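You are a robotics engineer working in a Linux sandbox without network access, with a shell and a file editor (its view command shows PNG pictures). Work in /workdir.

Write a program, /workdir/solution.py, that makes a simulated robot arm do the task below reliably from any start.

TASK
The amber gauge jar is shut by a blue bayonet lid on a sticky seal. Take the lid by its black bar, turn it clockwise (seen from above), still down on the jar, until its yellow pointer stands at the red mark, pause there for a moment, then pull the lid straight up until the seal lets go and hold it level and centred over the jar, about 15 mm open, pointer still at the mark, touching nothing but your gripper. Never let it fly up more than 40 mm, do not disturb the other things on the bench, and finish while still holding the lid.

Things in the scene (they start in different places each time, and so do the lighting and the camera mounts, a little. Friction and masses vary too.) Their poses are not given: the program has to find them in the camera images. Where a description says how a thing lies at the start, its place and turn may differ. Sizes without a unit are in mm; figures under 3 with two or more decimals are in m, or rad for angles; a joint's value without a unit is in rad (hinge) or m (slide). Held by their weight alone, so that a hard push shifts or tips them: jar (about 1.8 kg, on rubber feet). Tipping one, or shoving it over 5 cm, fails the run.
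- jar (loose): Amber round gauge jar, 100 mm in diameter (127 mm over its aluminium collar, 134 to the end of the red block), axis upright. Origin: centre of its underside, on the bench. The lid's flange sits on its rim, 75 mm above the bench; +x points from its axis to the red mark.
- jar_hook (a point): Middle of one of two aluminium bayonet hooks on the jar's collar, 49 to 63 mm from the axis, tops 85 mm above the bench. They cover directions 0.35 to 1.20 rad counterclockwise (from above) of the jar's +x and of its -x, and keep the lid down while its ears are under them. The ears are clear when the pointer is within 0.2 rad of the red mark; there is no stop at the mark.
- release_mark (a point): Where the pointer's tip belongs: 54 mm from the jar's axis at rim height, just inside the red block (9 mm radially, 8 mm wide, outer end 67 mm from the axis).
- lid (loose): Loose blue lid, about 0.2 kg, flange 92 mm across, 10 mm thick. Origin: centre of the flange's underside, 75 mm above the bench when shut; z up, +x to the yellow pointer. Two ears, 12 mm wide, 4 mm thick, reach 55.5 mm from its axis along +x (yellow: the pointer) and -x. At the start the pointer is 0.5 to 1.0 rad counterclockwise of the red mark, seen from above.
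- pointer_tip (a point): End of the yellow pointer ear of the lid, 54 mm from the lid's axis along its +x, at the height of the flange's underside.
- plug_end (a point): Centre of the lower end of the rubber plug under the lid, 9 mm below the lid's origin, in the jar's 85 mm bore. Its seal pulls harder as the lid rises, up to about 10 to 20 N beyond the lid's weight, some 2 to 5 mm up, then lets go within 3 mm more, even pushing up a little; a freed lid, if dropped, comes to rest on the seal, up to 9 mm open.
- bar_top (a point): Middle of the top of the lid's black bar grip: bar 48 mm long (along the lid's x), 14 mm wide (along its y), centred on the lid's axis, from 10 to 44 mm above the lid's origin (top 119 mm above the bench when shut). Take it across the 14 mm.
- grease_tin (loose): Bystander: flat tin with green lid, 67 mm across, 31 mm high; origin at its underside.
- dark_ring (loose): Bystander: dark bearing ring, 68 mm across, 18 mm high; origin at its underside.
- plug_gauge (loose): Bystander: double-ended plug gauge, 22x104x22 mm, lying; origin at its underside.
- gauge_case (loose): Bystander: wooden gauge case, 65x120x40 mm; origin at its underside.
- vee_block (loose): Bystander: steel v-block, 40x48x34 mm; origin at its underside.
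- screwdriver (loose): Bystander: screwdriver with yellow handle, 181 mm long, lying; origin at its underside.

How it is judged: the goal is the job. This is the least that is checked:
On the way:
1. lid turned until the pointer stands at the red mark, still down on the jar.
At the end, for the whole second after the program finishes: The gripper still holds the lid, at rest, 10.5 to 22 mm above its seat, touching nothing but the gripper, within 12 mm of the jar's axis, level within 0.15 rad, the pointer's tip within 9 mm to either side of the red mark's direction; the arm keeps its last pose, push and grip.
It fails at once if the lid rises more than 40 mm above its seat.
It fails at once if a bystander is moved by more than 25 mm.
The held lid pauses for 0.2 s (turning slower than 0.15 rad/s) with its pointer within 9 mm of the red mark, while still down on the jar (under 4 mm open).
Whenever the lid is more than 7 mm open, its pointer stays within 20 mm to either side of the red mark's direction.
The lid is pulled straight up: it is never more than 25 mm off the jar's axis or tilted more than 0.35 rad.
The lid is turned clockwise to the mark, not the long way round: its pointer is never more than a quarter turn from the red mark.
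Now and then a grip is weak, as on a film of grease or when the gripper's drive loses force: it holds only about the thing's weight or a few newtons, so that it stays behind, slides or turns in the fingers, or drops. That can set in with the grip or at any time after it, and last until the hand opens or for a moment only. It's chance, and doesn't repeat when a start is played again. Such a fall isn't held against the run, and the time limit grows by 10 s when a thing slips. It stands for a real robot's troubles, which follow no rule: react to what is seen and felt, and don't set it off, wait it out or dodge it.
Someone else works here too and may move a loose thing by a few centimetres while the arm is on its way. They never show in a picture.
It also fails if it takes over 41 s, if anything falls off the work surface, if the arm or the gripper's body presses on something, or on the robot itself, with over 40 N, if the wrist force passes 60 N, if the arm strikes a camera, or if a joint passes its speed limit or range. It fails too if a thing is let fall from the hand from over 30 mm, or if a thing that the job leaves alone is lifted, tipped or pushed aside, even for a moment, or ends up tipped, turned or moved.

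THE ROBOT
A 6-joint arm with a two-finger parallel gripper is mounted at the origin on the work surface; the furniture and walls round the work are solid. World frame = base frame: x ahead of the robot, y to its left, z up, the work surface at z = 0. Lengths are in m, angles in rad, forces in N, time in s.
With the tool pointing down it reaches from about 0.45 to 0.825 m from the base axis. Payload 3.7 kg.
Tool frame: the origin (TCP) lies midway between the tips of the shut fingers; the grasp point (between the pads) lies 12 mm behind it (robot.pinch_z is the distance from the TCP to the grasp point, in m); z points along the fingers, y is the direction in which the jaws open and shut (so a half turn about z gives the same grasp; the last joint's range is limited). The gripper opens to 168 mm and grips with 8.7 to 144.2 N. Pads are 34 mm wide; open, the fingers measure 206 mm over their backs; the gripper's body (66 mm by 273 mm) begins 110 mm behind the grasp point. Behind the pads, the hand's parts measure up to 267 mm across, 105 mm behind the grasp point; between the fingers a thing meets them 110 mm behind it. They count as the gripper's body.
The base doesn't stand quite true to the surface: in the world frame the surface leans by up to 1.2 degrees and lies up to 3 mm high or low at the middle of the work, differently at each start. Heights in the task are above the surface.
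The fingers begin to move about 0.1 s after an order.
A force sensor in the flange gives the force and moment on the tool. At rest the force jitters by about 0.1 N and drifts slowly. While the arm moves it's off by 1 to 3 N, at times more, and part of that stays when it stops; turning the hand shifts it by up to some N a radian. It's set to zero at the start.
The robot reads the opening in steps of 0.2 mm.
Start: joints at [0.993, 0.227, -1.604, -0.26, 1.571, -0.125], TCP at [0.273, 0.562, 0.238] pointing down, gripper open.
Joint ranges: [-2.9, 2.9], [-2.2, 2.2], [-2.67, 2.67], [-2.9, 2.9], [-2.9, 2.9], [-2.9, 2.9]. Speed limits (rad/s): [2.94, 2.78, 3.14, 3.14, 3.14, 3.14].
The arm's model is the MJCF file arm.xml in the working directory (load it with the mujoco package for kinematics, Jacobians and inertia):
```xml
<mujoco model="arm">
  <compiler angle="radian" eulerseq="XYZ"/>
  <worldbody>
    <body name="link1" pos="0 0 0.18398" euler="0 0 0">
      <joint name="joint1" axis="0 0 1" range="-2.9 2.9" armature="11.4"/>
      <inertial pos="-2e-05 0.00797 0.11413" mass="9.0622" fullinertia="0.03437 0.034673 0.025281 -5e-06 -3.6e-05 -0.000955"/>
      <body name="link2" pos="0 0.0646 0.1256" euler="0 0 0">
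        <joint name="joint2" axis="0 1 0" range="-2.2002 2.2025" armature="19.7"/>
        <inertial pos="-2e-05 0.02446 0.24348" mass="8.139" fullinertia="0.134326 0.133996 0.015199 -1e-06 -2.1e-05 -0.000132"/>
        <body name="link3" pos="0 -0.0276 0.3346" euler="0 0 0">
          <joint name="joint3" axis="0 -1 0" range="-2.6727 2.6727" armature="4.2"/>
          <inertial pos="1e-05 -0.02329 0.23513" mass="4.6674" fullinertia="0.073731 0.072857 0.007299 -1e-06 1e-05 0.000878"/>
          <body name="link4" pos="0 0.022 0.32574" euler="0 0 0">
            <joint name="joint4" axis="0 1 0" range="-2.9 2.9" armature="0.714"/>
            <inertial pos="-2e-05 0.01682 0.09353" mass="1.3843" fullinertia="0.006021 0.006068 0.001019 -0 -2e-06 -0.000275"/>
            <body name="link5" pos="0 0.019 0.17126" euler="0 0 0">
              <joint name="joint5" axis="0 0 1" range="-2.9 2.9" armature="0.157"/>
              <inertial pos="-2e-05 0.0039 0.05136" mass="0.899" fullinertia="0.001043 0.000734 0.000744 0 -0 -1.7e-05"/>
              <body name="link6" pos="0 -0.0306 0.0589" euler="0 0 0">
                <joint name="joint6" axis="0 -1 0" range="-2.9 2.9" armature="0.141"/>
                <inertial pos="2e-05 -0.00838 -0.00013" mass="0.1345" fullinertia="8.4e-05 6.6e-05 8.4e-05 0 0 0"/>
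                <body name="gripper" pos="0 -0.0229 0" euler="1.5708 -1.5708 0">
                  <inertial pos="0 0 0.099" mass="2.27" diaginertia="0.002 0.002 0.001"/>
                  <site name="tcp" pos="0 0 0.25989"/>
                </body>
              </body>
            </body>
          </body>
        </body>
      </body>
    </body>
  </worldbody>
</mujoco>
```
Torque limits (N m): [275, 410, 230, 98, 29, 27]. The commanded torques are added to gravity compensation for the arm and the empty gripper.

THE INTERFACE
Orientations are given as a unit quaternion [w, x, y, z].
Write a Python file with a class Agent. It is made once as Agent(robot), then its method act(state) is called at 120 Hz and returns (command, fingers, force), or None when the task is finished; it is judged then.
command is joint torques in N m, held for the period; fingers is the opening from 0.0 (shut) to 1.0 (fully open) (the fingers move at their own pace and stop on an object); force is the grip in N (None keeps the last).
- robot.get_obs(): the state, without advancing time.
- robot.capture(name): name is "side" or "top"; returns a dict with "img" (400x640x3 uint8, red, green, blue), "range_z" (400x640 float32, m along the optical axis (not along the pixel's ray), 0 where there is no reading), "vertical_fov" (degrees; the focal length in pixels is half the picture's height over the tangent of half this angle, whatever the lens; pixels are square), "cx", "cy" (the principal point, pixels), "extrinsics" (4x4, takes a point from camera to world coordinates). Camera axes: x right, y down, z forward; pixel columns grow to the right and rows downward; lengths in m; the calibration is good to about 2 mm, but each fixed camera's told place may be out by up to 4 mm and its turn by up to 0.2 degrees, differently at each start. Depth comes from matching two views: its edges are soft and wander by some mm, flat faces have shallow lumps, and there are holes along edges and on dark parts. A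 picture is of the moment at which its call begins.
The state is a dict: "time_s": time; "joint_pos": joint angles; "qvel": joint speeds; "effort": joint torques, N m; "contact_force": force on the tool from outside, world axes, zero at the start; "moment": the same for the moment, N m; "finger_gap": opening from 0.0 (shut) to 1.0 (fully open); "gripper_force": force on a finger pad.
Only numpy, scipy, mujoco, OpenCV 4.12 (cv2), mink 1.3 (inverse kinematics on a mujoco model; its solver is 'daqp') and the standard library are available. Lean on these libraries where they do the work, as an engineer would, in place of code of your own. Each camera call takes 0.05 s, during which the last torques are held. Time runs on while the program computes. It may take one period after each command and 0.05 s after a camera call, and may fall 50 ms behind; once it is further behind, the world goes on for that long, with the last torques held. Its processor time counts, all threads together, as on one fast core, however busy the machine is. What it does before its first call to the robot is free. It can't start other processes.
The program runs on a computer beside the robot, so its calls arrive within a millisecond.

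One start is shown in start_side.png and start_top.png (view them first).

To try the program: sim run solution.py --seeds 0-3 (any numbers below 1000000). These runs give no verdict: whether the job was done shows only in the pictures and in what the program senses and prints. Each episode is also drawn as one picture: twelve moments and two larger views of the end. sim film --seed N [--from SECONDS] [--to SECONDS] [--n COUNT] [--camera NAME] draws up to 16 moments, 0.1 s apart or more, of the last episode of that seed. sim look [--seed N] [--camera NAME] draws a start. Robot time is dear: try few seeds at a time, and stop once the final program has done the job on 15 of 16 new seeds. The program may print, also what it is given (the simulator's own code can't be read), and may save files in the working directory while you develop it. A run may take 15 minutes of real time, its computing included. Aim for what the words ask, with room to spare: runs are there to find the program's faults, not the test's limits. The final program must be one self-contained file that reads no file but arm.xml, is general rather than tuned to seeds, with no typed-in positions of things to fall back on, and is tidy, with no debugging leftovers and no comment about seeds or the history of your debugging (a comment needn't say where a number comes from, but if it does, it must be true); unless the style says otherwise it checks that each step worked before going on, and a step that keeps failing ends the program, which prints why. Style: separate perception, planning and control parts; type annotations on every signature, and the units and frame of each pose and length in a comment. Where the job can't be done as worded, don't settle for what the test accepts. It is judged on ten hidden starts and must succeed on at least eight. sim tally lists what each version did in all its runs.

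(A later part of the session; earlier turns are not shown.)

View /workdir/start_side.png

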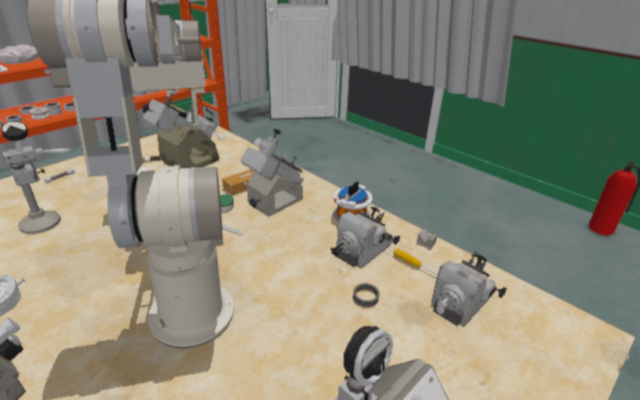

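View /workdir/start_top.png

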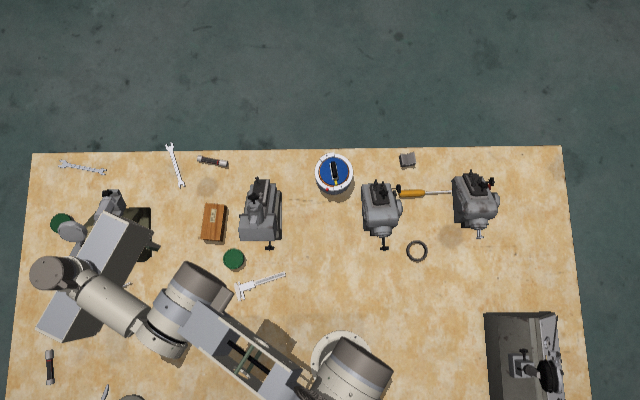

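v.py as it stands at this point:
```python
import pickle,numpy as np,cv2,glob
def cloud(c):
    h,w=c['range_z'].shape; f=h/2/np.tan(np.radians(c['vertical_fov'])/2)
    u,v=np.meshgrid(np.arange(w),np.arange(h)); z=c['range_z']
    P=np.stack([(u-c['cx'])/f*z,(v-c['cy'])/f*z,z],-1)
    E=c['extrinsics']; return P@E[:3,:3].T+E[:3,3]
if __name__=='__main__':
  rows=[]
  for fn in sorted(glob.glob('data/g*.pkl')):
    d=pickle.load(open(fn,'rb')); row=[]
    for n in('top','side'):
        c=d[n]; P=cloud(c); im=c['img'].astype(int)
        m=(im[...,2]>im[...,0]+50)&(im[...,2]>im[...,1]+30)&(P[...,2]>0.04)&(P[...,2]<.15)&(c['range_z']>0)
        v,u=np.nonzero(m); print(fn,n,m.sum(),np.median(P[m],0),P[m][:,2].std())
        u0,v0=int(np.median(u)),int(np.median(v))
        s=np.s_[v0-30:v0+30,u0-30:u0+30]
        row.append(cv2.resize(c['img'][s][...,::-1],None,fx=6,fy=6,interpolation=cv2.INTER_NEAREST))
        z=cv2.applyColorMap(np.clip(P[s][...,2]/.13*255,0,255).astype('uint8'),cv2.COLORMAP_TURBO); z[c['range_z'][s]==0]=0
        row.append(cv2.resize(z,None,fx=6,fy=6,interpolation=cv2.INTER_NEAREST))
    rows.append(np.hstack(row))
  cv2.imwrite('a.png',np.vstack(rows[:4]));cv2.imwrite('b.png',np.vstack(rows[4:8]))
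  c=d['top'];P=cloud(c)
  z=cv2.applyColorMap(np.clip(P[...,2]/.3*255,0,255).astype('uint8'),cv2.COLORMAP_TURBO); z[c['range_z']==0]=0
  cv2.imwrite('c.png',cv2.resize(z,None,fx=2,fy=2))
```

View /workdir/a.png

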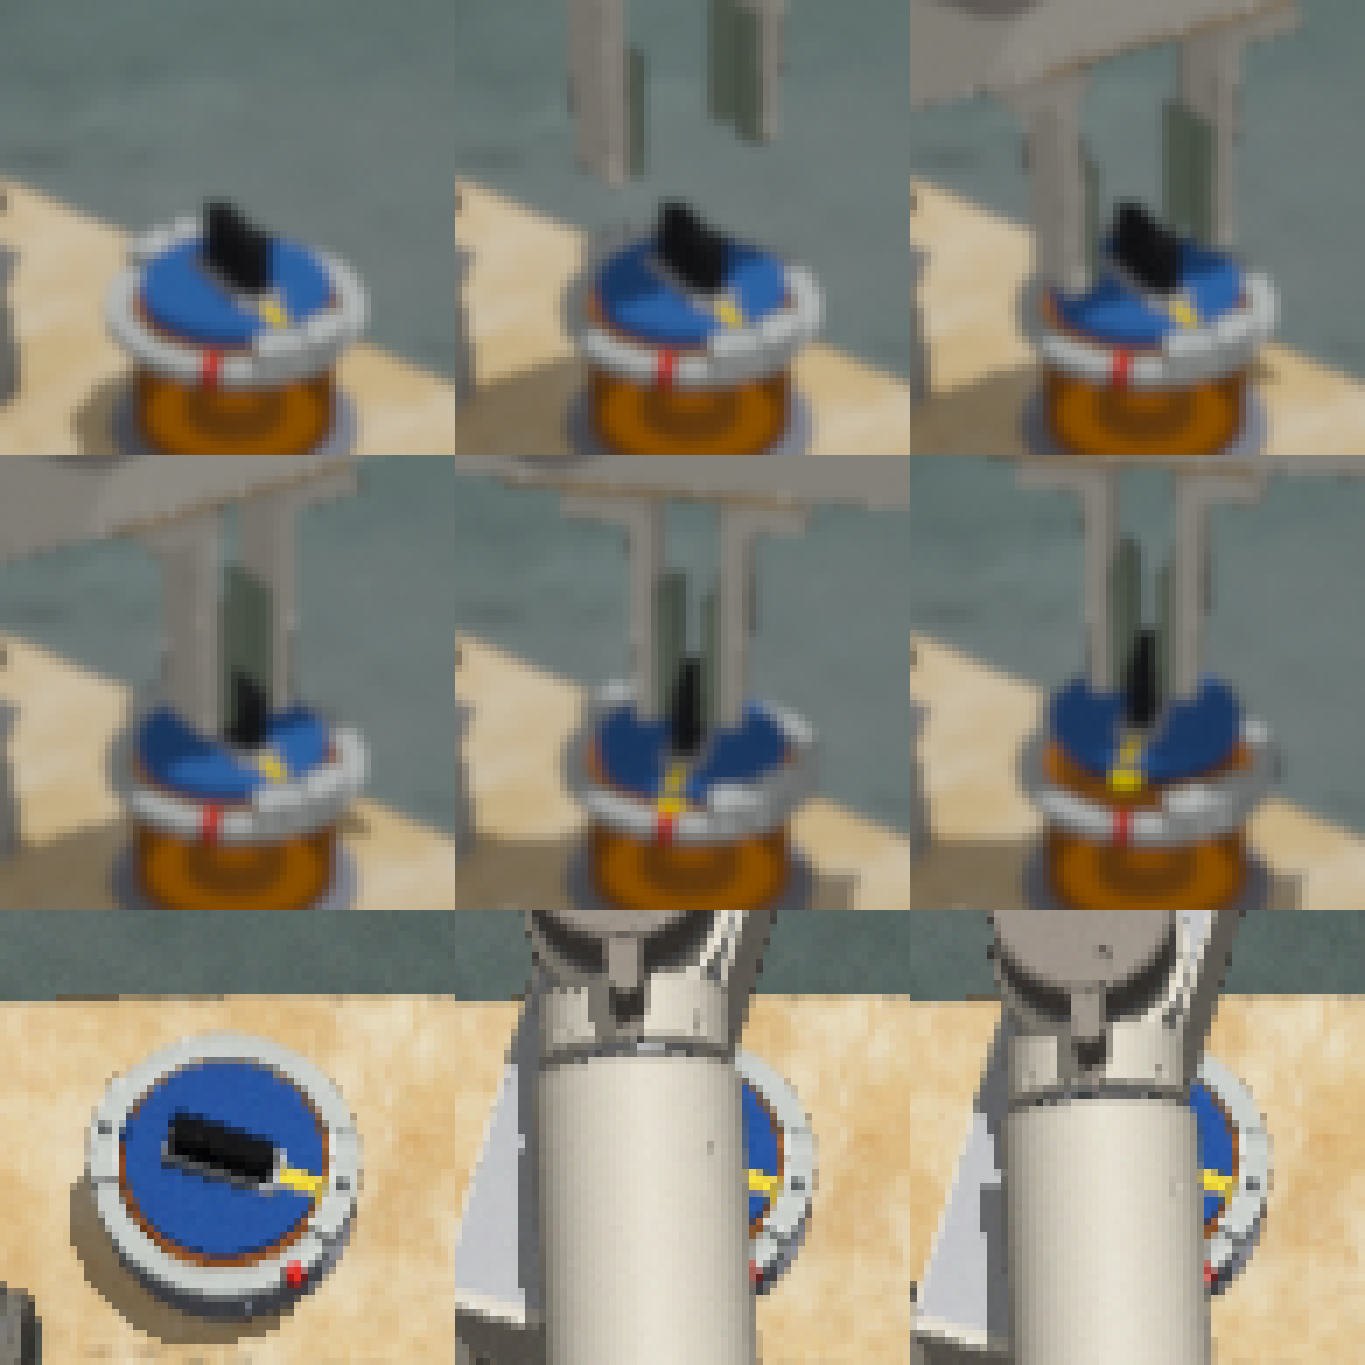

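```bash
cd /workdir; cat > v4.py <<'E'
from v import *
from scipy.spatial.transform import Rotation as Rot
np.set_printoptions(linewidth=250,suppress=True,precision=0)
d=pickle.load(open('data/g1.pkl','rb'))
for n in('top','side'):
  P=cloud(d[n])[d[n]['range_z']>0]
  P=P[(P[:,2]>.12)&(P[:,2]<.31)&(P[:,0]>.35)&(abs(P[:,1])<.35)]
  ys=np.arange(.31,.17,-.01);print(n,ys*1000)
  for x in np.arange(.54,.36,-.01):
    print('%.2f'%x,np.array([P[(abs(P[:,0]-x)<.005)&(abs(P[:,1]-y)<.005),2].max(initial=0)*1000 for y in ys]))
P=cloud(d['top'])[d['top']['range_z']>0];P=P[(P[:,2]>.13)&(P[:,2]<.31)&(P[:,0]>.35)&(abs(P[:,1])<.35)]
def clr(x,y,m,t,lean,z):
    b=9
    for a in np.linspace(m,m+t,7):
        R=Rot.from_euler('ZY',[a,-lean]).as_matrix()
        Q=(P-[x,y,z])@R-[0,0,.1165+.1]
        q=abs(Q)-[.033,.1365,.1]
        b=min(b,(np.linalg.norm(np.maximum(q,0),axis=1)+np.minimum(q.max(1),0)).min())
    return b*1000
for x in(.47,.50,.53,.56):
  for y in(.07,.09,.11):
    print(x,y,*[np.array([clr(x,y,np.pi+m,.8,l,z) for l,z in((0,.098),(0,.105),(.3,.102),(.6,.104),(-.3,.102),(-.6,.104))]) for m in(-.7,-.35,0,.35,.7)])
E
python v4.py
```

```text
top [310. 300. 290. 280. 270. 260. 250. 240. 230. 220. 210. 200. 190. 180.]
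0.54 [  0.   0.   0.   0. 137. 142. 144. 144. 143. 136.   0.   0.   0.   0.]
0.53 [  0.   0.   0. 127. 147. 163. 158. 162. 164. 148.   0.   0.   0.   0.]
0.52 [  0.   0.   0.   0. 173. 192. 175. 175. 166. 148. 125.   0.   0.   0.]
0.51 [  0.   0.   0. 166. 190. 219. 240. 216. 167. 163. 136. 127.   0.   0.]
0.50 [  0.   0. 132. 148. 172. 237. 258. 265. 174. 172. 143. 131.   0.   0.]
0.49 [  0.   0. 122. 175.   0. 243. 269. 274. 201. 174. 151. 144.   0.   0.]
0.48 [  0.   0. 139. 160.   0. 238. 247. 270. 253. 218. 156. 149.   0.   0.]
0.47 [  0.   0. 157. 178. 213. 243. 251. 255. 252. 238. 169. 146. 127.   0.]
0.46 [  0. 178. 188. 188. 197. 237. 250. 255. 250. 244. 184. 179. 171.   0.]
0.45 [  0.   0. 194. 198. 206. 226. 246. 248. 247. 235. 193. 195. 175.   0.]
0.44 [  0. 173. 199. 209. 209. 233. 245. 250. 246. 217. 203. 200. 177.   0.]
0.43 [  0. 173. 206. 218. 220. 237. 257. 260. 253. 211. 208. 212. 173.   0.]
0.42 [  0. 176. 212. 222. 224. 245. 261. 263. 259. 218. 218. 216. 168.   0.]
0.41 [  0.   0. 212. 221. 222. 230. 253. 252. 246. 220. 220. 219. 190.   0.]
0.40 [  0.   0. 208. 214. 211. 213. 209. 210. 211. 211. 209. 211. 191.   0.]
0.39 [  0. 165. 191. 200. 201. 199. 199. 200. 198. 199. 201. 199. 187.   0.]
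0.38 [  0.   0.   0.   0.   0. 175. 180. 183. 182. 182.   0.   0.   0.   0.]
0.37 [0. 0. 0. 0. 0. 0. 0. 0. 0. 0. 0. 0. 0. 0.]
0.36 [0. 0. 0. 0. 0. 0. 0. 0. 0. 0. 0. 0. 0. 0.]
side [310. 300. 290. 280. 270. 260. 250. 240. 230. 220. 210. 200. 190. 180.]
0.54 [228.   0.   0.   0.   0.   0.   0.   0. 127. 124.   0.   0.   0.   0.]
0.53 [  0.   0.   0.   0.   0.   0.   0. 135. 133. 129.   0.   0.   0.   0.]
0.52 [157.   0.   0. 149.   0.   0.   0.   0.   0. 138.   0.   0.   0.   0.]
0.51 [  0.   0.   0. 240. 248. 154.   0.   0. 148. 147. 144.   0.   0.   0.]
0.50 [  0.   0.   0.   0. 251. 253.   0.   0. 161. 161. 135. 125.   0.   0.]
0.49 [  0.   0.   0.   0. 182.   0. 166. 168. 169. 171. 163. 136.   0.   0.]
0.48 [  0.   0.   0.   0.   0. 174. 229. 175. 175. 175. 173. 144.   0.   0.]
0.47 [  0. 220.   0.   0.   0. 239. 239. 212. 234. 182. 179. 176.   0.   0.]
0.46 [  0.   0.   0.   0. 230.   0.   0. 246. 247. 233. 186. 183. 168.   0.]
0.45 [  0.   0.   0. 199.   0. 234. 238. 246. 248. 244. 189. 188. 185.   0.]
0.44 [  0.   0.   0.   0. 236. 240. 239. 242. 245. 240. 200. 195. 193. 178.]
0.43 [123.   0.   0.   0. 241. 219. 221. 244. 246. 227. 211. 202. 200. 179.]
0.42 [195. 203.   0. 126. 121. 127. 250. 250. 250. 218. 216. 211. 208. 173.]
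0.41 [  0. 196. 207. 207. 210. 210. 247. 253. 252. 218. 219. 218. 213. 175.]
0.40 [  0. 192. 205. 212. 214. 211. 214. 213. 216. 218. 219. 220. 215. 178.]
0.39 [171. 188. 191. 204. 211. 211. 210. 210. 209. 213. 212. 211. 215. 176.]
0.38 [  0.   0. 185. 190. 195. 196. 195. 202. 200. 198. 201. 202. 201.   0.]
0.37 [  0.   0.   0.   0.   0. 183. 186. 187. 187. 192. 191. 190. 191.   0.]
0.36 [0. 0. 0. 0. 0. 0. 0. 0. 0. 0. 0. 0. 0. 0.]
0.47 0.07 [  3.   8.  16.  23.  -8. -24.] [  2.   3.   1.  -1.  -7. -22.] [  2.   3.  -6. -23.  -6.  -9.] [  3.   4.  -7. -22.   6.  23.] [  5.   7.  -7. -24.  36.  57.]
0.47 0.09 [ -6.  -6.  -4.   8. -15. -33.] [ -6.  -6. -16. -17. -16. -27.] [ -6.  -6. -16. -33. -12. -14.] [ -5.  -3. -16. -33.  -1.  16.] [ -5.   2. -13. -33.  25.  53.]
0.47 0.11 [-22. -22. -16.  -6. -31. -33.] [-22. -22. -30. -32. -29. -32.] [-23. -22. -28. -33. -17. -14.] [-17. -15. -31. -33.  -3.  10.] [ -5.   2. -21. -33.  15.  42.]
0.5 0.07 [ 16.  16.  24.  37.  -1. -20.] [ 11.  16.  13.  10.  -1. -15.] [ 11.  15.   2. -17.  -0. -11.] [ 11.  16.   0. -24.  12.  15.] [ 12.  16.  -2. -21.  28.  52.]
0.5 0.09 [ -2.  -2.   9.  21. -12. -33.] [ -3.  -3.  -5.  -4. -13. -27.] [ -3.  -3. -13. -31.  -7. -25.] [ -2.  -2. -12. -33.  -3.  -3.] [  0.   3. -13. -33.   9.  35.]
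0.5 0.11 [-18. -17.  -9.  10. -27. -33.] [-19. -17. -22. -19. -26. -33.] [-19. -16. -27. -32. -23. -26.] [-19. -17. -26. -33. -12.  -9.] [ -6.  -5. -25. -33.   1.  23.]
0.53 0.07 [ 24.  24.  36.  55.   9. -18.] [ 23.  25.  26.  27.   7. -14.] [22. 24.  9. -0. 10. -9.] [ 22.  24.   9. -19.  18.  20.] [ 23.  27.   8. -19.  33.  48.]
0.53 0.09 [  6.   7.  21.  45.  -7. -33.] [  6.   6.   9.   9.  -6. -27.] [  5.   6.  -7. -14.  -4. -15.] [  5.   6.  -7. -30.   2.   1.] [  7.   7.  -6. -33.  18.  29.]
0.53 0.11 [ -8.  -8.   8.  40. -20. -33.] [-10.  -9.  -9.  -3. -21. -33.] [-10.  -9. -21. -28. -19. -23.] [-10. -10. -20. -33.  -9. -14.] [ -9.  -9. -19. -33.   6.  11.]
0.56 0.07 [ 37.  37.  55.  59.  18. -15.] [36. 37. 40. 43. 19. -6.] [36. 36. 23. 12. 22.  3.] [ 36.  36.  20. -10.  26.  23.] [ 36.  36.  18. -15.  44.  51.]
0.56 0.09 [ 19.  19.  42.  73.   3. -25.] [ 18.  19.  22.  29.   2. -24.] [18. 19.  8.  7.  5. -5.] [ 18.  19.   2. -20.  11.   4.] [ 19.  20.   1. -26.  29.  34.]
0.56 0.11 [  4.   4.  35.  70. -13. -32.] [  0.   0.   4.  21. -10. -33.] [  1.   1.  -7.  -7. -11. -24.] [  1.   1. -12. -30.   0. -11.] [  1.   1. -12. -33.  12.  19.]
```

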